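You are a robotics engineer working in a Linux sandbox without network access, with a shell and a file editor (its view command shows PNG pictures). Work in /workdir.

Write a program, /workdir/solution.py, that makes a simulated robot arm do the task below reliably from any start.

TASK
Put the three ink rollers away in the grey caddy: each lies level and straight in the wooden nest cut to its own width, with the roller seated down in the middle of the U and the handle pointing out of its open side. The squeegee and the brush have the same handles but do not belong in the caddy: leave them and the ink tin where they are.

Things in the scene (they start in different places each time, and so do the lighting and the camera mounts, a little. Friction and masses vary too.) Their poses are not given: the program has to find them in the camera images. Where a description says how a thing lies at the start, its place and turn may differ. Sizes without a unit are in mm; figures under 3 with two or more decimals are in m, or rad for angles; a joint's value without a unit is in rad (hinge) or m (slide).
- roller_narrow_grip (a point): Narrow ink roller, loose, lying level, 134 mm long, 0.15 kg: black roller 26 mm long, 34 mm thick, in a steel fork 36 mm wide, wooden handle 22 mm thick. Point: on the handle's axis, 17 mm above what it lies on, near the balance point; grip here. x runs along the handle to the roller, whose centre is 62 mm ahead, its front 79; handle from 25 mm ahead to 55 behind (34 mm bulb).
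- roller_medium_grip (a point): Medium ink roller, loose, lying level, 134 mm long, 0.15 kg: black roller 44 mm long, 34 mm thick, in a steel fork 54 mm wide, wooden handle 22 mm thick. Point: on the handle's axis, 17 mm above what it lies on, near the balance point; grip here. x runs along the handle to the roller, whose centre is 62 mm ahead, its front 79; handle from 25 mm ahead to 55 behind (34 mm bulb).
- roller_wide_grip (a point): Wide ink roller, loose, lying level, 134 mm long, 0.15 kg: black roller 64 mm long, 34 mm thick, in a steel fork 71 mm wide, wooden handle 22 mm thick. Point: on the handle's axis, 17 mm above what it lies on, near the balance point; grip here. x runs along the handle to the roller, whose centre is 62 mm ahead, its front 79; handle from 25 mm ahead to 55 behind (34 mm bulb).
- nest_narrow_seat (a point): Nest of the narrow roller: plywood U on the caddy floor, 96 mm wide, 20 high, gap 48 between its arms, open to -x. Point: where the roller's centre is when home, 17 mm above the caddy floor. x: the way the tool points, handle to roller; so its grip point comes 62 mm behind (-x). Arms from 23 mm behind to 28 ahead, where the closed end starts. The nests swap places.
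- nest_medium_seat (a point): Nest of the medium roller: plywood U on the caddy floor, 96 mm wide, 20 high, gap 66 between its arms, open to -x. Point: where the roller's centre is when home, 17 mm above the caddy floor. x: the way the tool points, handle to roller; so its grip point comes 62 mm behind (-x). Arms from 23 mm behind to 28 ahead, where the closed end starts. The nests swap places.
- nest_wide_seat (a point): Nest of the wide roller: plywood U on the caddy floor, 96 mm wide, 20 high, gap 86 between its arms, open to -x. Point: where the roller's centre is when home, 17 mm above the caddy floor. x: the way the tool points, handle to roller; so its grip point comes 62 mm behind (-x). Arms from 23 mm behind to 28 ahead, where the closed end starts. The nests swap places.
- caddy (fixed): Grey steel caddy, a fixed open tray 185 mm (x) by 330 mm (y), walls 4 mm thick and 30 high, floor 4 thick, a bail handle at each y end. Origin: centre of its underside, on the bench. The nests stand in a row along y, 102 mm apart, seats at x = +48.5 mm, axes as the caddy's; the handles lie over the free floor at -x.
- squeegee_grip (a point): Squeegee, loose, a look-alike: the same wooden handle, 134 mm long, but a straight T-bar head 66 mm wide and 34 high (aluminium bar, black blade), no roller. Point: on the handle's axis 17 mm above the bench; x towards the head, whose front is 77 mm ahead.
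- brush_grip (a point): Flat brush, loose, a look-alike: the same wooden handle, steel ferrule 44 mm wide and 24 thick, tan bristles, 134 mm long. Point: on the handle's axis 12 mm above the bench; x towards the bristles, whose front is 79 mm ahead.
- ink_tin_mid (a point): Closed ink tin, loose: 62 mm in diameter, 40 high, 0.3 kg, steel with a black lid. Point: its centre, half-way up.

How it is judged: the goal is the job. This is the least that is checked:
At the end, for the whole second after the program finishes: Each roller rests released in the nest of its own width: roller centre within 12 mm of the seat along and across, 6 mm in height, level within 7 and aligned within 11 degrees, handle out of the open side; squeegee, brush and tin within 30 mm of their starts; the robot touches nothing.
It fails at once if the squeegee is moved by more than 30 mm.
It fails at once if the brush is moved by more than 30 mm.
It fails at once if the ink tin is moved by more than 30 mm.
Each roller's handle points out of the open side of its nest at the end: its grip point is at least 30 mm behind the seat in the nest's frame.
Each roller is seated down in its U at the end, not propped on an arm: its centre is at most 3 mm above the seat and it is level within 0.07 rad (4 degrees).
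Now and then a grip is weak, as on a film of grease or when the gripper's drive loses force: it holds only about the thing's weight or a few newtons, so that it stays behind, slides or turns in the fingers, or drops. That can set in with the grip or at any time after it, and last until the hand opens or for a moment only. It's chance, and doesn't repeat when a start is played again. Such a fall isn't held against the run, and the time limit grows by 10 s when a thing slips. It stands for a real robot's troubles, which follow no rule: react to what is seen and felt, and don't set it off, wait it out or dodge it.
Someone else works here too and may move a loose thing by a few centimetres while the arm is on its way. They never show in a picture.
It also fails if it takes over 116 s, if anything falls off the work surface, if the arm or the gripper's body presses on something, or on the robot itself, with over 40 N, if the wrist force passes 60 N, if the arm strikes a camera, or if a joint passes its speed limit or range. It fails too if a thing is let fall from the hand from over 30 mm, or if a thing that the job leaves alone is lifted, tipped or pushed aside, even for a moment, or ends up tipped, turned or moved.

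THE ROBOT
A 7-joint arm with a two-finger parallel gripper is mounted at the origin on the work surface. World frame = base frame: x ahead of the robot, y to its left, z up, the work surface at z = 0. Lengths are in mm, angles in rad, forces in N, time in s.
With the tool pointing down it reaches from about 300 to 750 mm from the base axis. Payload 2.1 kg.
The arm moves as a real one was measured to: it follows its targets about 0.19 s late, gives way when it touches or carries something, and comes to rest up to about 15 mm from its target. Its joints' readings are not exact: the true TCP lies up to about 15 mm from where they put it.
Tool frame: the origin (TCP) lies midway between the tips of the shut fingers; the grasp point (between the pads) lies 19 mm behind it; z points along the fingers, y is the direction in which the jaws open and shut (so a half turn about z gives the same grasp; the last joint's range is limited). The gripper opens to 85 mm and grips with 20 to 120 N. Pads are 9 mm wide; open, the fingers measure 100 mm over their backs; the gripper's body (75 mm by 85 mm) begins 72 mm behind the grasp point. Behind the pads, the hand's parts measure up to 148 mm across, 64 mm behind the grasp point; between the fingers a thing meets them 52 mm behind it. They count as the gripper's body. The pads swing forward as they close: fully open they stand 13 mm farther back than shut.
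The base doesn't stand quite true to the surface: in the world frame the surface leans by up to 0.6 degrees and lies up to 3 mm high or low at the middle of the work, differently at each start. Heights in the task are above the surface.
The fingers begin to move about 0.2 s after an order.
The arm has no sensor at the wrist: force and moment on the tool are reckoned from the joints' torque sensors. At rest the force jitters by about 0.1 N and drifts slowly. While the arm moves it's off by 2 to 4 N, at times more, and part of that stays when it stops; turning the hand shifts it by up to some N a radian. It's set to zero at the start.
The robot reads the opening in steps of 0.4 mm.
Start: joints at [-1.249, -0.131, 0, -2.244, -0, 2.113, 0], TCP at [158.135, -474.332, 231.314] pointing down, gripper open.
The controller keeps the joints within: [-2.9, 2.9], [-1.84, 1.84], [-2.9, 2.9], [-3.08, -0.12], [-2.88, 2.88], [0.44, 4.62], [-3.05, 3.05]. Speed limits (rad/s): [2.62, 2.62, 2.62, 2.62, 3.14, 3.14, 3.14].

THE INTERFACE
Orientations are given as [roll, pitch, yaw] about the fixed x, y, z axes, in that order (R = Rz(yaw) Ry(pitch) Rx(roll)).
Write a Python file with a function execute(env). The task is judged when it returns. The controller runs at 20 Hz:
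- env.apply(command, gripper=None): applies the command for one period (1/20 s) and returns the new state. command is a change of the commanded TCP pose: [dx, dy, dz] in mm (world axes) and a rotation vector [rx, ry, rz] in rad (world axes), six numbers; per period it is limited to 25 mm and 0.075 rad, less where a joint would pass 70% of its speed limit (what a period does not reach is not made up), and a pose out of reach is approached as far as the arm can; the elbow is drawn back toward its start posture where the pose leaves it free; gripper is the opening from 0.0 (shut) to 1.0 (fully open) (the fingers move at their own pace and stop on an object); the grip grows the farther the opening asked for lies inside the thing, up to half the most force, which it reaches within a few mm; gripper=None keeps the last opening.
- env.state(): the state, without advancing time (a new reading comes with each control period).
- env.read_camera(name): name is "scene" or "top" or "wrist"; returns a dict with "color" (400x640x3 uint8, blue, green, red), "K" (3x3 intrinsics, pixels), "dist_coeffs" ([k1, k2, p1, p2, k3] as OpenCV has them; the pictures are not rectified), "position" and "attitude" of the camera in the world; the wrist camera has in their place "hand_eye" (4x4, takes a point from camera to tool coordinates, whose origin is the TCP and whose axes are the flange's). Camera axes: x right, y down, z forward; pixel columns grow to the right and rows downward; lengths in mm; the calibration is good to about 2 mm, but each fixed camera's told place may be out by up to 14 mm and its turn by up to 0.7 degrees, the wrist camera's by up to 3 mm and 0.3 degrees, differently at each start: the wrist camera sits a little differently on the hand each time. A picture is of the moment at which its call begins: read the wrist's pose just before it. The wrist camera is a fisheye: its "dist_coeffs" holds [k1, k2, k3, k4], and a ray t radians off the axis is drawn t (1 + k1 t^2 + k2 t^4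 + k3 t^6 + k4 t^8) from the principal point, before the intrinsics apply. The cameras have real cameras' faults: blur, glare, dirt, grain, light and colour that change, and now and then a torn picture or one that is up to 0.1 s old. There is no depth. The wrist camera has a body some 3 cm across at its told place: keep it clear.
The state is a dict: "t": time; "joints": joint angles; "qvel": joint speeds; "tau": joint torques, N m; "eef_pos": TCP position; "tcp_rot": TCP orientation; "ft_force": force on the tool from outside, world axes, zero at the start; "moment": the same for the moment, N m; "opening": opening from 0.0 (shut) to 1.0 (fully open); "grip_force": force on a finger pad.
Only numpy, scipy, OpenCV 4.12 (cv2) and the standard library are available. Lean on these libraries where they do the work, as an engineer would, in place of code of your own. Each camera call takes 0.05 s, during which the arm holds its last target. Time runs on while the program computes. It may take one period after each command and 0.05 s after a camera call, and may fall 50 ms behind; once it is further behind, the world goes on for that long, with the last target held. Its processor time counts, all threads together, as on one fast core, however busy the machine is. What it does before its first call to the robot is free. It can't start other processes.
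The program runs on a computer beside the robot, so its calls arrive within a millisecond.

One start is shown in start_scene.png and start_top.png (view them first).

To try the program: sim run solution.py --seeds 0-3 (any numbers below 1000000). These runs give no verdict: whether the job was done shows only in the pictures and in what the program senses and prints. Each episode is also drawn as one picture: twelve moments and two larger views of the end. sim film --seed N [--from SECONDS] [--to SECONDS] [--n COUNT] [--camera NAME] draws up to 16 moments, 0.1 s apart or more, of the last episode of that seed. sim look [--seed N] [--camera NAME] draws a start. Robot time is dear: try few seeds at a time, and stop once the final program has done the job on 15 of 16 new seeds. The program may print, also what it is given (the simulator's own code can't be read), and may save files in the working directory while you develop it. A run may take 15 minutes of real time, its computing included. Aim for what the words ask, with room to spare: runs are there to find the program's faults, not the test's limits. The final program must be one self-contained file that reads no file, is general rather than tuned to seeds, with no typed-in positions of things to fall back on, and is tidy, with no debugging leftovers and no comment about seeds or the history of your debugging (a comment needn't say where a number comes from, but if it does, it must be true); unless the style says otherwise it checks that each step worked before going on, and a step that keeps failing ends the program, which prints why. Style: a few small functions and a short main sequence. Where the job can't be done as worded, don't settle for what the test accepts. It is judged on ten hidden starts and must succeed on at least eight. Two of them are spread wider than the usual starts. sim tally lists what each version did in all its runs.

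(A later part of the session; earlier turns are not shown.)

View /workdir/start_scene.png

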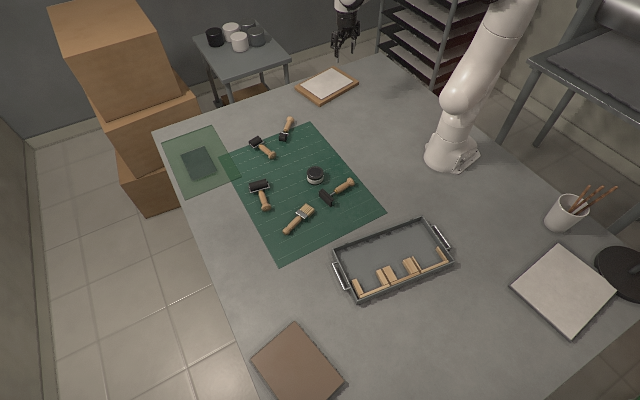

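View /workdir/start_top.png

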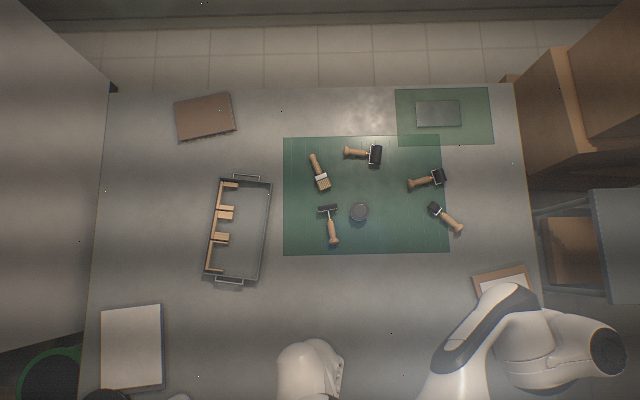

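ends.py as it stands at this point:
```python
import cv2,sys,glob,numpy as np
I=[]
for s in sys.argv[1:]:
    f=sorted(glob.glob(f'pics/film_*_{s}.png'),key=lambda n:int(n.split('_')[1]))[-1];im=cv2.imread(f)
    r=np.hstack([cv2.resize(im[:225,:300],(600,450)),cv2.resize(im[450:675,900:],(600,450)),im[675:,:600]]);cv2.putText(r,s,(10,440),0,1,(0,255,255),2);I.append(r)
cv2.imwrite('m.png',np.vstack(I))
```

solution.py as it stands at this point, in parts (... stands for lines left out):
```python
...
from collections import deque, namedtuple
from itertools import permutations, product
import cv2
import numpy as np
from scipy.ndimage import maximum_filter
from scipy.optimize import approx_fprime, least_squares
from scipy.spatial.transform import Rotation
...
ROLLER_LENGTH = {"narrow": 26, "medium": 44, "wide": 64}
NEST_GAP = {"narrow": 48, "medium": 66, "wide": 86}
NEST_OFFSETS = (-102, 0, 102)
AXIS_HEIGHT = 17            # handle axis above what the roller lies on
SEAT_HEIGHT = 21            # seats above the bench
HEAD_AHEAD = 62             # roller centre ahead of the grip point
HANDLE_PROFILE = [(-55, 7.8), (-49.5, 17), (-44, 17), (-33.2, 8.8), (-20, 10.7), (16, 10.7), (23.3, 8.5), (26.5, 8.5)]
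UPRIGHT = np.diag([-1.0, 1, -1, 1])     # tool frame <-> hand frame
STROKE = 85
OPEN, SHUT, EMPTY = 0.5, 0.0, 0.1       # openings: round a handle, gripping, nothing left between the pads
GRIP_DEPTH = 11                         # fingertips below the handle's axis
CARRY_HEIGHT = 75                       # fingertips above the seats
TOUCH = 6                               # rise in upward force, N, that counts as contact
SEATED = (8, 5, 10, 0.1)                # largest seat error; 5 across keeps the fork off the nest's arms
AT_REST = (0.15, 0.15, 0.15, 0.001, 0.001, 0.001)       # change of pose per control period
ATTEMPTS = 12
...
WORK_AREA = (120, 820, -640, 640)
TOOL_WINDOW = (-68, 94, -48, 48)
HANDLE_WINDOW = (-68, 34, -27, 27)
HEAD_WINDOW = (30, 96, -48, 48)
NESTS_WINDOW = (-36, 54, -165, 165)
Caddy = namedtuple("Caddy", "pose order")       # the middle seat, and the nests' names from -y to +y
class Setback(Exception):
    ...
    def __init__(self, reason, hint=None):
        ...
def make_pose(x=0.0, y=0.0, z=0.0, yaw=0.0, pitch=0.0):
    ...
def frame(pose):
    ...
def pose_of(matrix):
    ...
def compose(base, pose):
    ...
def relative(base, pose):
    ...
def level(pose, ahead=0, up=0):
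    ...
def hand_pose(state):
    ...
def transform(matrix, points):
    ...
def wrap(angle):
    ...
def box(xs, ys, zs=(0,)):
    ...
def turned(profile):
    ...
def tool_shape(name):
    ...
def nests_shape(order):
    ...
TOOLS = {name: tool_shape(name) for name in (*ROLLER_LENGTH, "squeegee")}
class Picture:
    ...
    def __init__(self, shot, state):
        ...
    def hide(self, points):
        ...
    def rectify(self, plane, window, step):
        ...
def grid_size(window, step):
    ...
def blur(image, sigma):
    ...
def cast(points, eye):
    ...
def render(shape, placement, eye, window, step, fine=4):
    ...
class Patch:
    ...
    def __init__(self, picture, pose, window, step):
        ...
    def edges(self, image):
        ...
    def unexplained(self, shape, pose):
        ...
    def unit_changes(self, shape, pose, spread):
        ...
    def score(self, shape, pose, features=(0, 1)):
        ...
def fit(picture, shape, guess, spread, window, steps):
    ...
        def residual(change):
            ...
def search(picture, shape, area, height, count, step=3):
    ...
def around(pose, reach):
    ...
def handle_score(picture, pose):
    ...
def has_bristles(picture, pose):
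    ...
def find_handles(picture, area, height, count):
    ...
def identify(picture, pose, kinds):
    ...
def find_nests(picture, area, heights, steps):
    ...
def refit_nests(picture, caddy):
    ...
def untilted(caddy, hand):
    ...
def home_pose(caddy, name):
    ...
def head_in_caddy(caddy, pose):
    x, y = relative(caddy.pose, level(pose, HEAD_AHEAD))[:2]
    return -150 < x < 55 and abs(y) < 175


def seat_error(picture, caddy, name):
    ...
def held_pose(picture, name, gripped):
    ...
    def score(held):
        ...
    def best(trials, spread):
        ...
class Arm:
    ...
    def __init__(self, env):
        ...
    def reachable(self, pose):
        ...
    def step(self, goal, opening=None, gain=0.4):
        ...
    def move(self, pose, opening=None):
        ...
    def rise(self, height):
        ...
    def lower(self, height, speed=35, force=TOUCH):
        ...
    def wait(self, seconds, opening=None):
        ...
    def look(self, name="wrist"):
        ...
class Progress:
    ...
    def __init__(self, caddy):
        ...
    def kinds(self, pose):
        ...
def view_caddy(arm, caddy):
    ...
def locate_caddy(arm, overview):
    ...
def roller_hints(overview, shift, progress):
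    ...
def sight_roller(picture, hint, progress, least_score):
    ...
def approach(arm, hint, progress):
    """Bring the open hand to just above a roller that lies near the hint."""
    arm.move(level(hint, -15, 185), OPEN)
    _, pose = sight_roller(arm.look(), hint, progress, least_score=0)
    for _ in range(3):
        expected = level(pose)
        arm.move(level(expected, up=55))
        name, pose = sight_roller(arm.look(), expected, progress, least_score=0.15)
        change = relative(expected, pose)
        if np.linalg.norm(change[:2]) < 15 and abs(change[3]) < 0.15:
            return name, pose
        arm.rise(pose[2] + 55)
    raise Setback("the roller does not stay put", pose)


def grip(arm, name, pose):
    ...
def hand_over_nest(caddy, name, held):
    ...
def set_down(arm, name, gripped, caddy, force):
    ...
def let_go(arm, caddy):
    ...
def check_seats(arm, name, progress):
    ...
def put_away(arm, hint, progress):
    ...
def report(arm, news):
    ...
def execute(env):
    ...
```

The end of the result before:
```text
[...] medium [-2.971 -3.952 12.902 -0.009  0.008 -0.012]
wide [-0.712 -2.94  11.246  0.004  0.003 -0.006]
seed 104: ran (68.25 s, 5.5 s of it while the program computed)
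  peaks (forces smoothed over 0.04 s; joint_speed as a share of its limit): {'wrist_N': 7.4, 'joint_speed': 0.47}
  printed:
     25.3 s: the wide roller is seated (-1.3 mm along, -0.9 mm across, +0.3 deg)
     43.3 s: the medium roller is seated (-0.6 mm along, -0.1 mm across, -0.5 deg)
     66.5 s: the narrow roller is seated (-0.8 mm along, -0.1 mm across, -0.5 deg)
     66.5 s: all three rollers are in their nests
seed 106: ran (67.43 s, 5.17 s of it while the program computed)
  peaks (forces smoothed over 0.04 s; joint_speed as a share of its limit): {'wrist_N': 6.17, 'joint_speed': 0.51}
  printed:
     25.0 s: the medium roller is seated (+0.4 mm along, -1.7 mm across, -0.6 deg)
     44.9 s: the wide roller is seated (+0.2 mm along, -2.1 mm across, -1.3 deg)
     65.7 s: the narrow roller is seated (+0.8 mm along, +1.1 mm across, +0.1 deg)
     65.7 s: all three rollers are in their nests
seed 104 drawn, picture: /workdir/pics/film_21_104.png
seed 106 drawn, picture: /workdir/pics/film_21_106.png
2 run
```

```bash
cd /workdir; python3 - <<'E'
exec(open('ed.py').read())
rep("return -150 < x < 55 and abs(y) < 175","return -135 < x < 45 and abs(y) < 160")
rep("        arm.rise(pose[2] + 55)\n","")
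save()
E
sed -n 1,50p solution.py; md5sum solution.py; sim run solution.py --seeds 200-203; python3 ends.py 200 201 202 203
```

View /workdir/m.png

```text
"""Put the three ink rollers away in the caddy's nests.  Lengths in mm, angles in rad.

The top camera says roughly where things are; the wrist camera measures them, by drawing
their 3-D outlines over a rectified picture and fitting the pose.  A pose is
[x, y, z, yaw, pitch, roll].  The hand's frame has z up and x towards the wrist camera, and
rollers are gripped head that way, so a held roller and its nest show in the same picture.
"""
from collections import deque, namedtuple
from itertools import permutations, product

import cv2
import numpy as np
from scipy.ndimage import maximum_filter
from scipy.optimize import approx_fprime, least_squares
from scipy.spatial.transform import Rotation

cv2.setNumThreads(1)

ROLLER_LENGTH = {"narrow": 26, "medium": 44, "wide": 64}
NEST_GAP = {"narrow": 48, "medium": 66, "wide": 86}
NEST_OFFSETS = (-102, 0, 102)
AXIS_HEIGHT = 17            # handle axis above what the roller lies on
SEAT_HEIGHT = 21            # seats above the bench
HEAD_AHEAD = 62             # roller centre ahead of the grip point
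HANDLE_PROFILE = [(-55, 7.8), (-49.5, 17), (-44, 17), (-33.2, 8.8), (-20, 10.7), (16, 10.7), (23.3, 8.5), (26.5, 8.5)]

UPRIGHT = np.diag([-1.0, 1, -1, 1])     # tool frame <-> hand frame
STROKE = 85
OPEN, SHUT, EMPTY = 0.5, 0.0, 0.1       # openings: round a handle, gripping, nothing left between the pads
GRIP_DEPTH = 11                         # fingertips below the handle's axis
CARRY_HEIGHT = 75                       # fingertips above the seats
TOUCH = 6                               # rise in upward force, N, that counts as contact
SEATED = (8, 5, 10, 0.1)                # largest seat error; 5 across keeps the fork off the nest's arms
AT_REST = (0.15, 0.15, 0.15, 0.001, 0.001, 0.001)       # change of pose per control period
ATTEMPTS = 12

# Windows are (x0, x1, y0, y1).
WORK_AREA = (120, 820, -640, 640)
TOOL_WINDOW = (-68, 94, -48, 48)
HANDLE_WINDOW = (-68, 34, -27, 27)
HEAD_WINDOW = (30, 96, -48, 48)
NESTS_WINDOW = (-36, 54, -165, 165)

Caddy = namedtuple("Caddy", "pose order")       # the middle seat, and the nests' names from -y to +y


class Setback(Exception):
    """A step did not work; the hint, if any, is a pose near which the roller now lies."""

    def __init__(self, reason, hint=None):
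56aeba2d34a76f1c3ee61101fb747bb2  solution.py
seed 200: ran (60.99 s, 5.39 s of it while the program computed)
  peaks (forces smoothed over 0.04 s; joint_speed as a share of its limit): {'wrist_N': 6.51, 'joint_speed': 0.44}
  printed:
     22.8 s: the wide roller is seated (-0.9 mm along, -0.9 mm across, -0.4 deg)
     40.1 s: the narrow roller is seated (-1.3 mm along, +0.9 mm across, -1.2 deg)
     59.3 s: the medium roller is seated (-0.5 mm along, +2.6 mm across, +0.6 deg)
     59.3 s: all three rollers are in their nests
seed 201: ran (76.87 s, 5.62 s of it while the program computed)
  peaks (forces smoothed over 0.04 s; joint_speed as a share of its limit): {'wrist_N': 7.66, 'joint_speed': 0.6}
  printed:
     25.0 s: the narrow roller is seated (-0.4 mm along, +0.7 mm across, +0.5 deg)
     36.0 s: the grip is not firm on the handle
     56.9 s: the medium roller is seated (-0.7 mm along, +0.2 mm across, -1.4 deg)
     75.3 s: the wide roller is seated (-0.8 mm along, -0.4 mm across, -0.1 deg)
     75.3 s: all three rollers are in their nests
seed 202: ran (65.16 s, 5.31 s of it while the program computed)
  peaks (forces smoothed over 0.04 s; joint_speed as a share of its limit): {'wrist_N': 8.76, 'joint_speed': 0.54}
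  printed:
     24.0 s: the narrow roller is seated (-0.0 mm along, -2.1 mm across, -2.4 deg)
     45.6 s: the wide roller is seated (+0.3 mm along, -2.0 mm across, -0.3 deg)
     63.5 s: the medium roller is seated (+0.9 mm along, -0.8 mm across, -1.0 deg)
     63.5 s: all three rollers are in their nests
seed 203: ran (67.39 s, 5.34 s of it while the program computed)
  peaks (forces smoothed over 0.04 s; joint_speed as a share of its limit): {'wrist_N': 8.45, 'joint_speed': 0.52}; upsets: ['roller_narrow was moved 23 mm at 11.1 s']
  printed:
     27.4 s: the wide roller is seated (-0.2 mm along, +0.0 mm across, -0.1 deg)
     47.3 s: the narrow roller is seated (-0.6 mm along, +0.4 mm across, -2.0 deg)
     65.7 s: the medium roller is seated (+0.3 mm along, -2.6 mm across, -1.4 deg)
     65.7 s: all three rollers are in their nests
seed 200 drawn, picture: /workdir/pics/film_25_200.png
seed 201 drawn, picture: /workdir/pics/film_25_201.png
seed 202 drawn, picture: /workdir/pics/film_25_202.png
seed 203 drawn, picture: /workdir/pics/film_25_203.png
4 run
```

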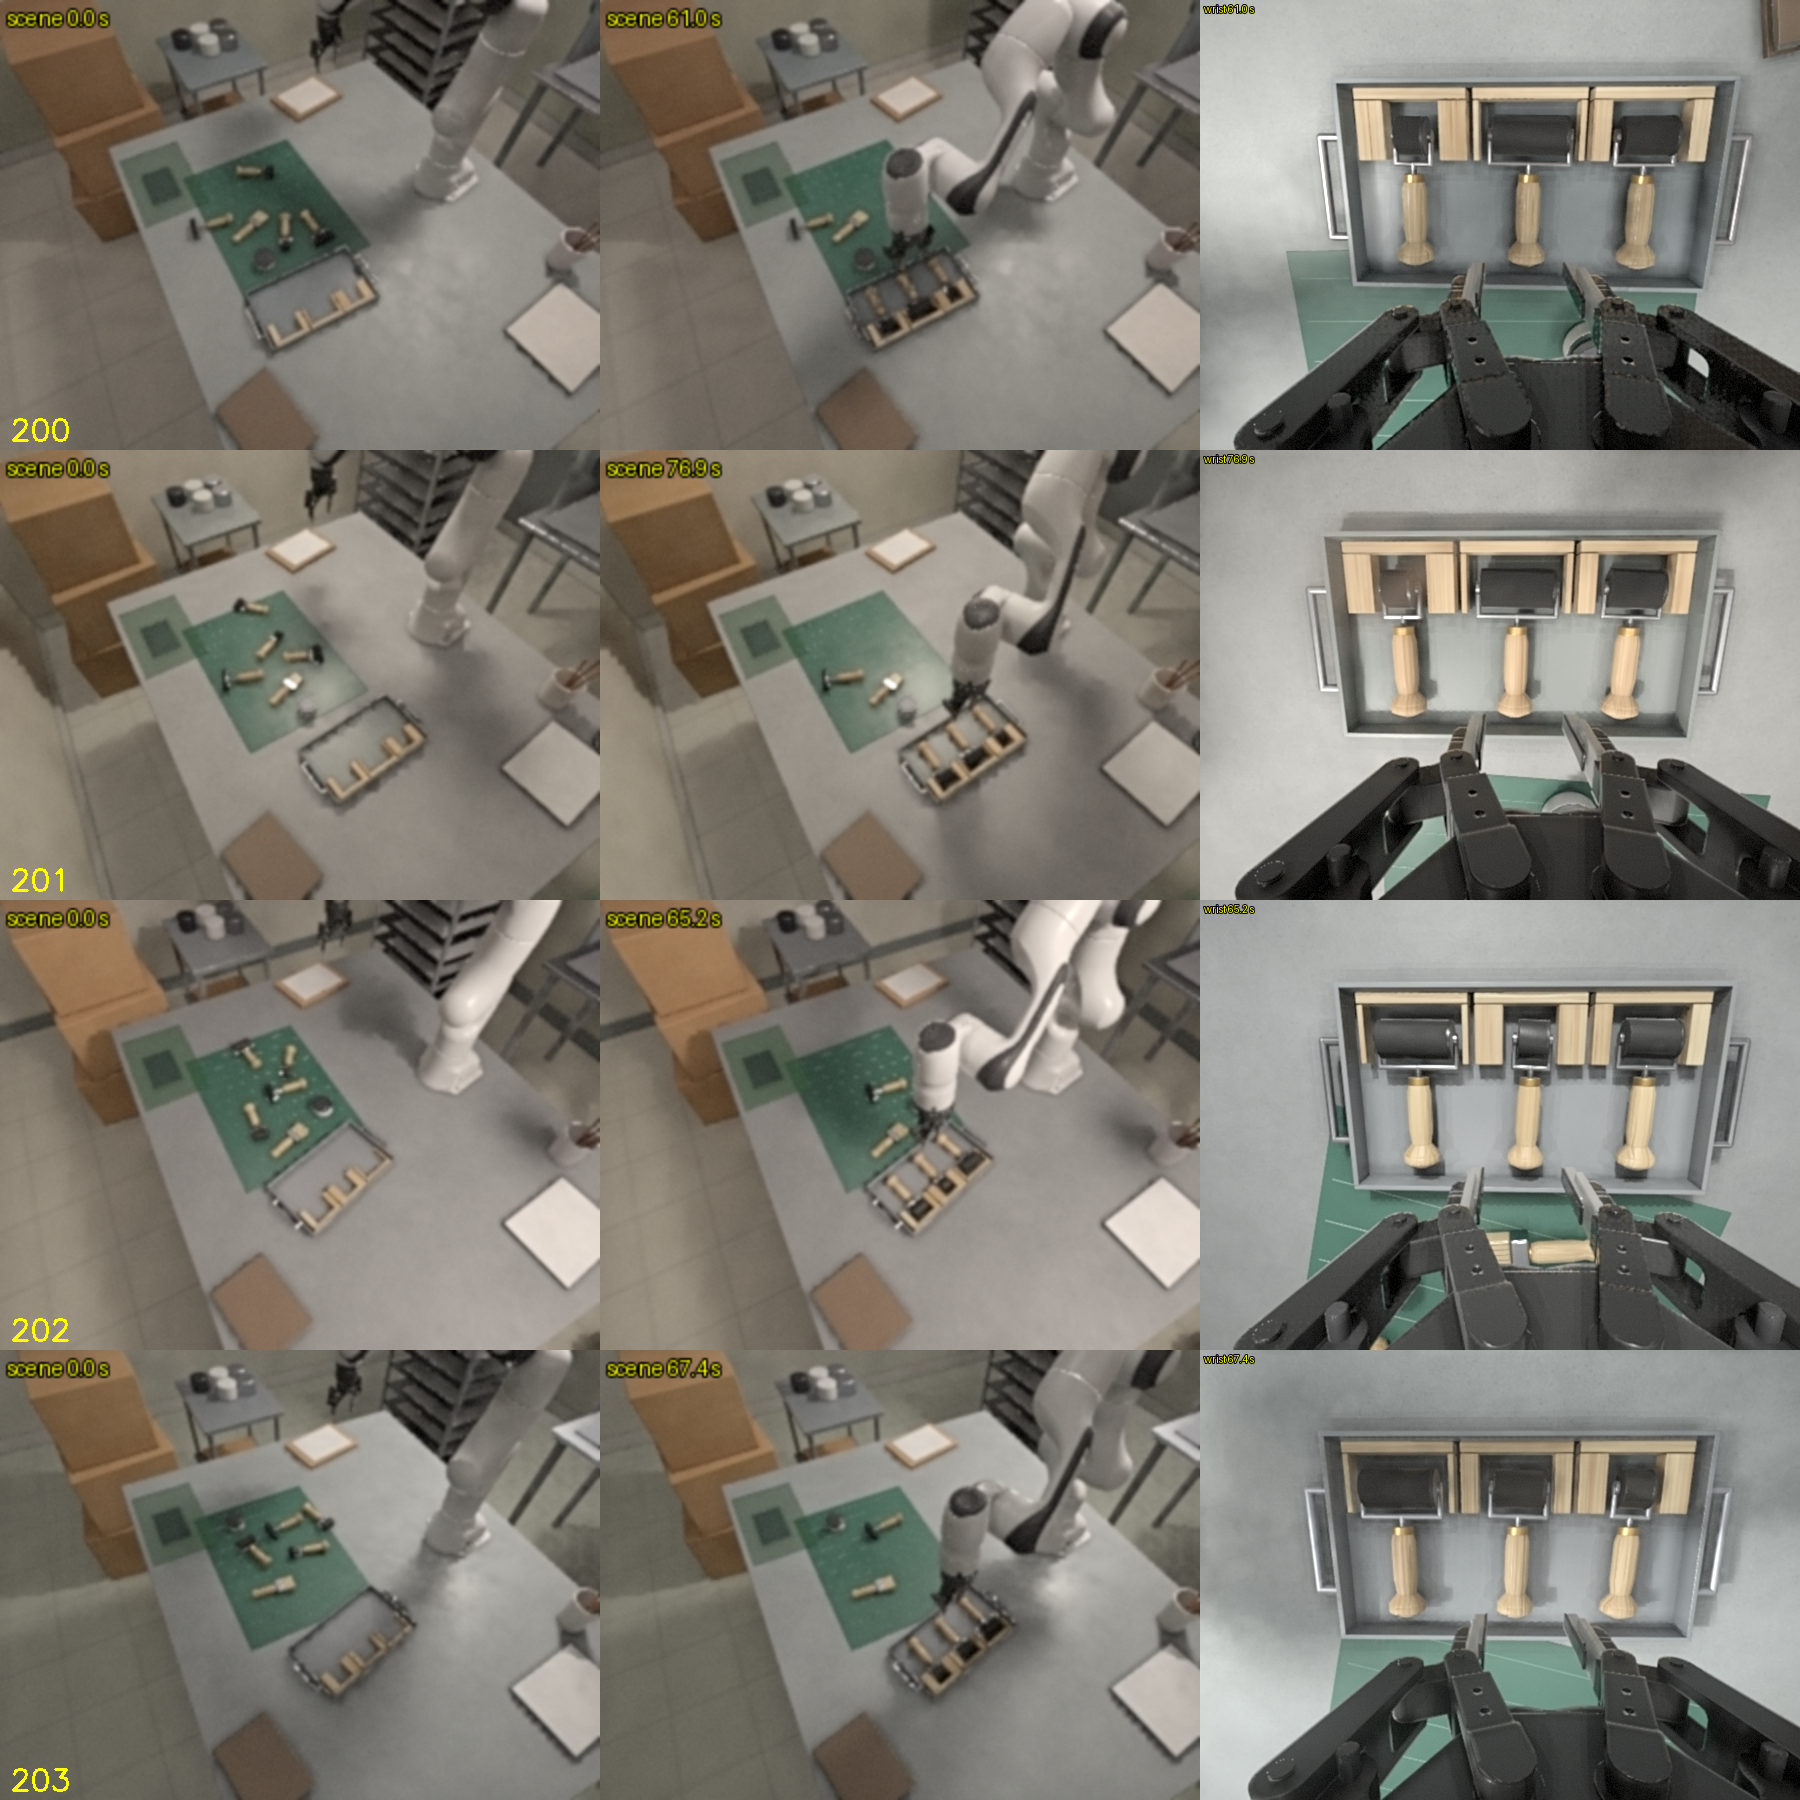

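```bash
cd /workdir; sim run solution.py --seeds 204-207; python3 ends.py 204 205 206 207
```

View /workdir/m.png

```text
seed 204: ran (75.88 s, 6.22 s of it while the program computed)
  peaks (forces smoothed over 0.04 s; joint_speed as a share of its limit): {'wrist_N': 8.58, 'joint_speed': 0.58}
  printed:
     29.3 s: the wide roller is seated (+0.3 mm along, -2.4 mm across, -1.7 deg)
     53.2 s: the medium roller is seated (-0.2 mm along, -0.6 mm across, +0.0 deg)
     74.2 s: the narrow roller is seated (-0.9 mm along, -0.5 mm across, -0.3 deg)
     74.2 s: all three rollers are in their nests
seed 205: ran (70.66 s, 5.76 s of it while the program computed)
  peaks (forces smoothed over 0.04 s; joint_speed as a share of its limit): {'wrist_N': 7.95, 'joint_speed': 0.6}; upsets: ['roller_narrow was moved 21 mm at 33.0 s']
  printed:
     31.0 s: the medium roller is seated (-0.6 mm along, -2.1 mm across, -1.6 deg)
     50.2 s: the narrow roller is seated (-0.3 mm along, -1.0 mm across, -1.6 deg)
     68.9 s: the wide roller is seated (-0.2 mm along, -1.4 mm across, -1.0 deg)
     68.9 s: all three rollers are in their nests
seed 206: ran (70.22 s, 7.12 s of it while the program computed)
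  peaks (forces smoothed over 0.04 s; joint_speed as a share of its limit): {'wrist_N': 7.93, 'joint_speed': 0.57}; upsets: ['roller_narrow was moved 22 mm at 11.0 s']
  printed:
     27.4 s: the narrow roller is seated (-0.8 mm along, -0.3 mm across, -0.5 deg)
     48.0 s: the medium roller is seated (-0.7 mm along, +0.7 mm across, -1.6 deg)
     68.3 s: the wide roller is seated (-1.3 mm along, +1.2 mm across, -1.1 deg)
     68.3 s: all three rollers are in their nests
seed 207: ran (75.02 s, 7.32 s of it while the program computed)
  peaks (forces smoothed over 0.04 s; joint_speed as a share of its limit): {'wrist_N': 7.89, 'joint_speed': 0.55}; upsets: ['roller_narrow was moved 16 mm at 36.2 s']
  printed:
     31.1 s: the wide roller is seated (-0.4 mm along, -0.3 mm across, +0.1 deg)
     51.6 s: the medium roller is seated (-1.6 mm along, +0.0 mm across, -0.2 deg)
     73.2 s: the narrow roller is seated (-0.4 mm along, -0.8 mm across, -3.4 deg)
     73.2 s: all three rollers are in their nests
seed 204 drawn, picture: /workdir/pics/film_29_204.png
seed 205 drawn, picture: /workdir/pics/film_29_205.png
seed 206 drawn, picture: /workdir/pics/film_29_206.png
seed 207 drawn, picture: /workdir/pics/film_29_207.png
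4 run
```

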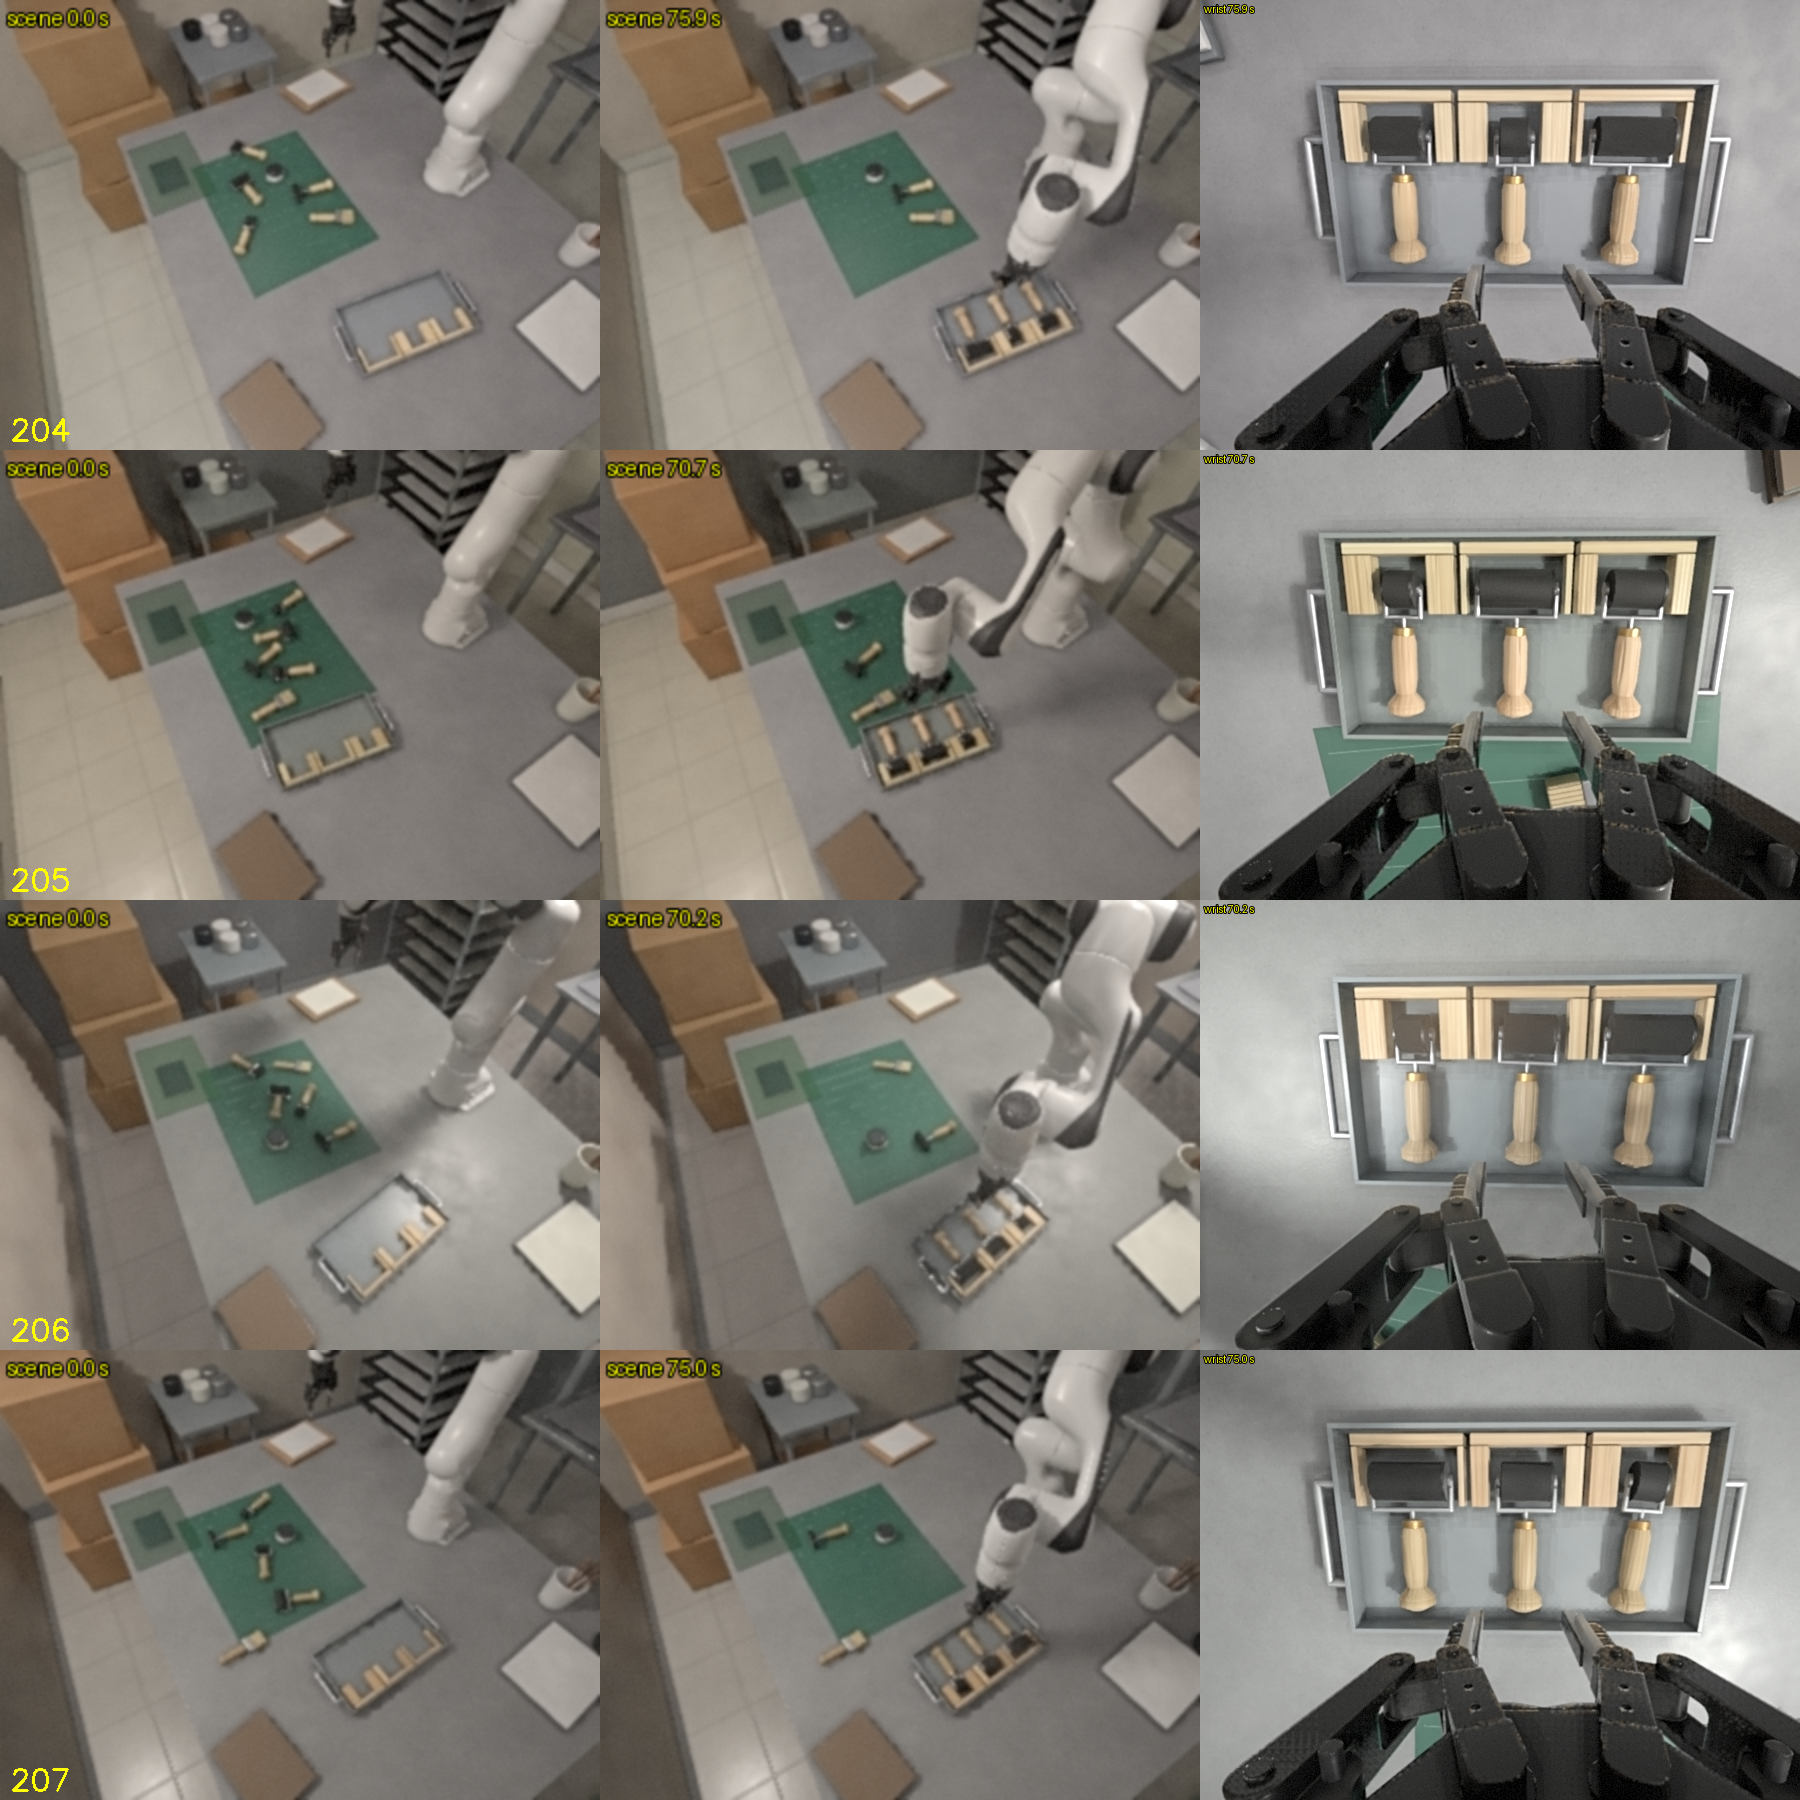

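```bash
cd /workdir; sim run solution.py --seeds 208-211; python3 ends.py 208 209 210 211
```

View /workdir/m.png

```text
seed 208: ran (68.53 s, 5.78 s of it while the program computed)
  peaks (forces smoothed over 0.04 s; joint_speed as a share of its limit): {'wrist_N': 6.24, 'joint_speed': 0.47}
  printed:
     24.9 s: the wide roller is seated (-1.7 mm along, -1.4 mm across, -0.1 deg)
     45.5 s: the narrow roller is seated (-2.2 mm along, -0.8 mm across, -2.6 deg)
     66.7 s: the medium roller is seated (-2.4 mm along, -0.7 mm across, -0.3 deg)
     66.7 s: all three rollers are in their nests
seed 209: ran (69.1 s, 6.3 s of it while the program computed)
  peaks (forces smoothed over 0.04 s; joint_speed as a share of its limit): {'wrist_N': 7.23, 'joint_speed': 0.49}
  printed:
     24.5 s: the wide roller is seated (-0.6 mm along, -0.3 mm across, -0.3 deg)
     49.0 s: the narrow roller is seated (-0.2 mm along, -1.9 mm across, -1.7 deg)
     67.4 s: the medium roller is seated (+0.2 mm along, -1.5 mm across, -0.9 deg)
     67.4 s: all three rollers are in their nests
seed 210: ran (97.04 s, 7.99 s of it while the program computed)
  peaks (forces smoothed over 0.04 s; joint_speed as a share of its limit): {'wrist_N': 11.77, 'joint_speed': 0.54}; upsets: ['roller_narrow was moved 23 mm at 61.1 s']
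  printed:
     22.7 s: the medium roller is not seated
     39.8 s: the medium roller is not seated
     57.0 s: the medium roller is seated (+1.2 mm along, -2.3 mm across, -1.2 deg)
     75.6 s: the wide roller is seated (+1.7 mm along, -2.4 mm across, -0.6 deg)
     95.3 s: the narrow roller is seated (+1.3 mm along, -2.9 mm across, -1.5 deg)
     95.3 s: all three rollers are in their nests
seed 211: ran (64.43 s, 5.83 s of it while the program computed)
  peaks (forces smoothed over 0.04 s; joint_speed as a share of its limit): {'wrist_N': 8.11, 'joint_speed': 0.54}; upsets: ['roller_narrow was moved 22 mm at 6.9 s']
  printed:
     25.1 s: the wide roller is seated (+1.1 mm along, -2.4 mm across, -0.2 deg)
     43.5 s: the medium roller is seated (-0.3 mm along, -0.9 mm across, -0.6 deg)
     62.7 s: the narrow roller is seated (+0.5 mm along, -1.6 mm across, -1.0 deg)
     62.7 s: all three rollers are in their nests
seed 208 drawn, picture: /workdir/pics/film_33_208.png
seed 209 drawn, picture: /workdir/pics/film_33_209.png
seed 210 drawn, picture: /workdir/pics/film_33_210.png
seed 211 drawn, picture: /workdir/pics/film_33_211.png
4 run
```

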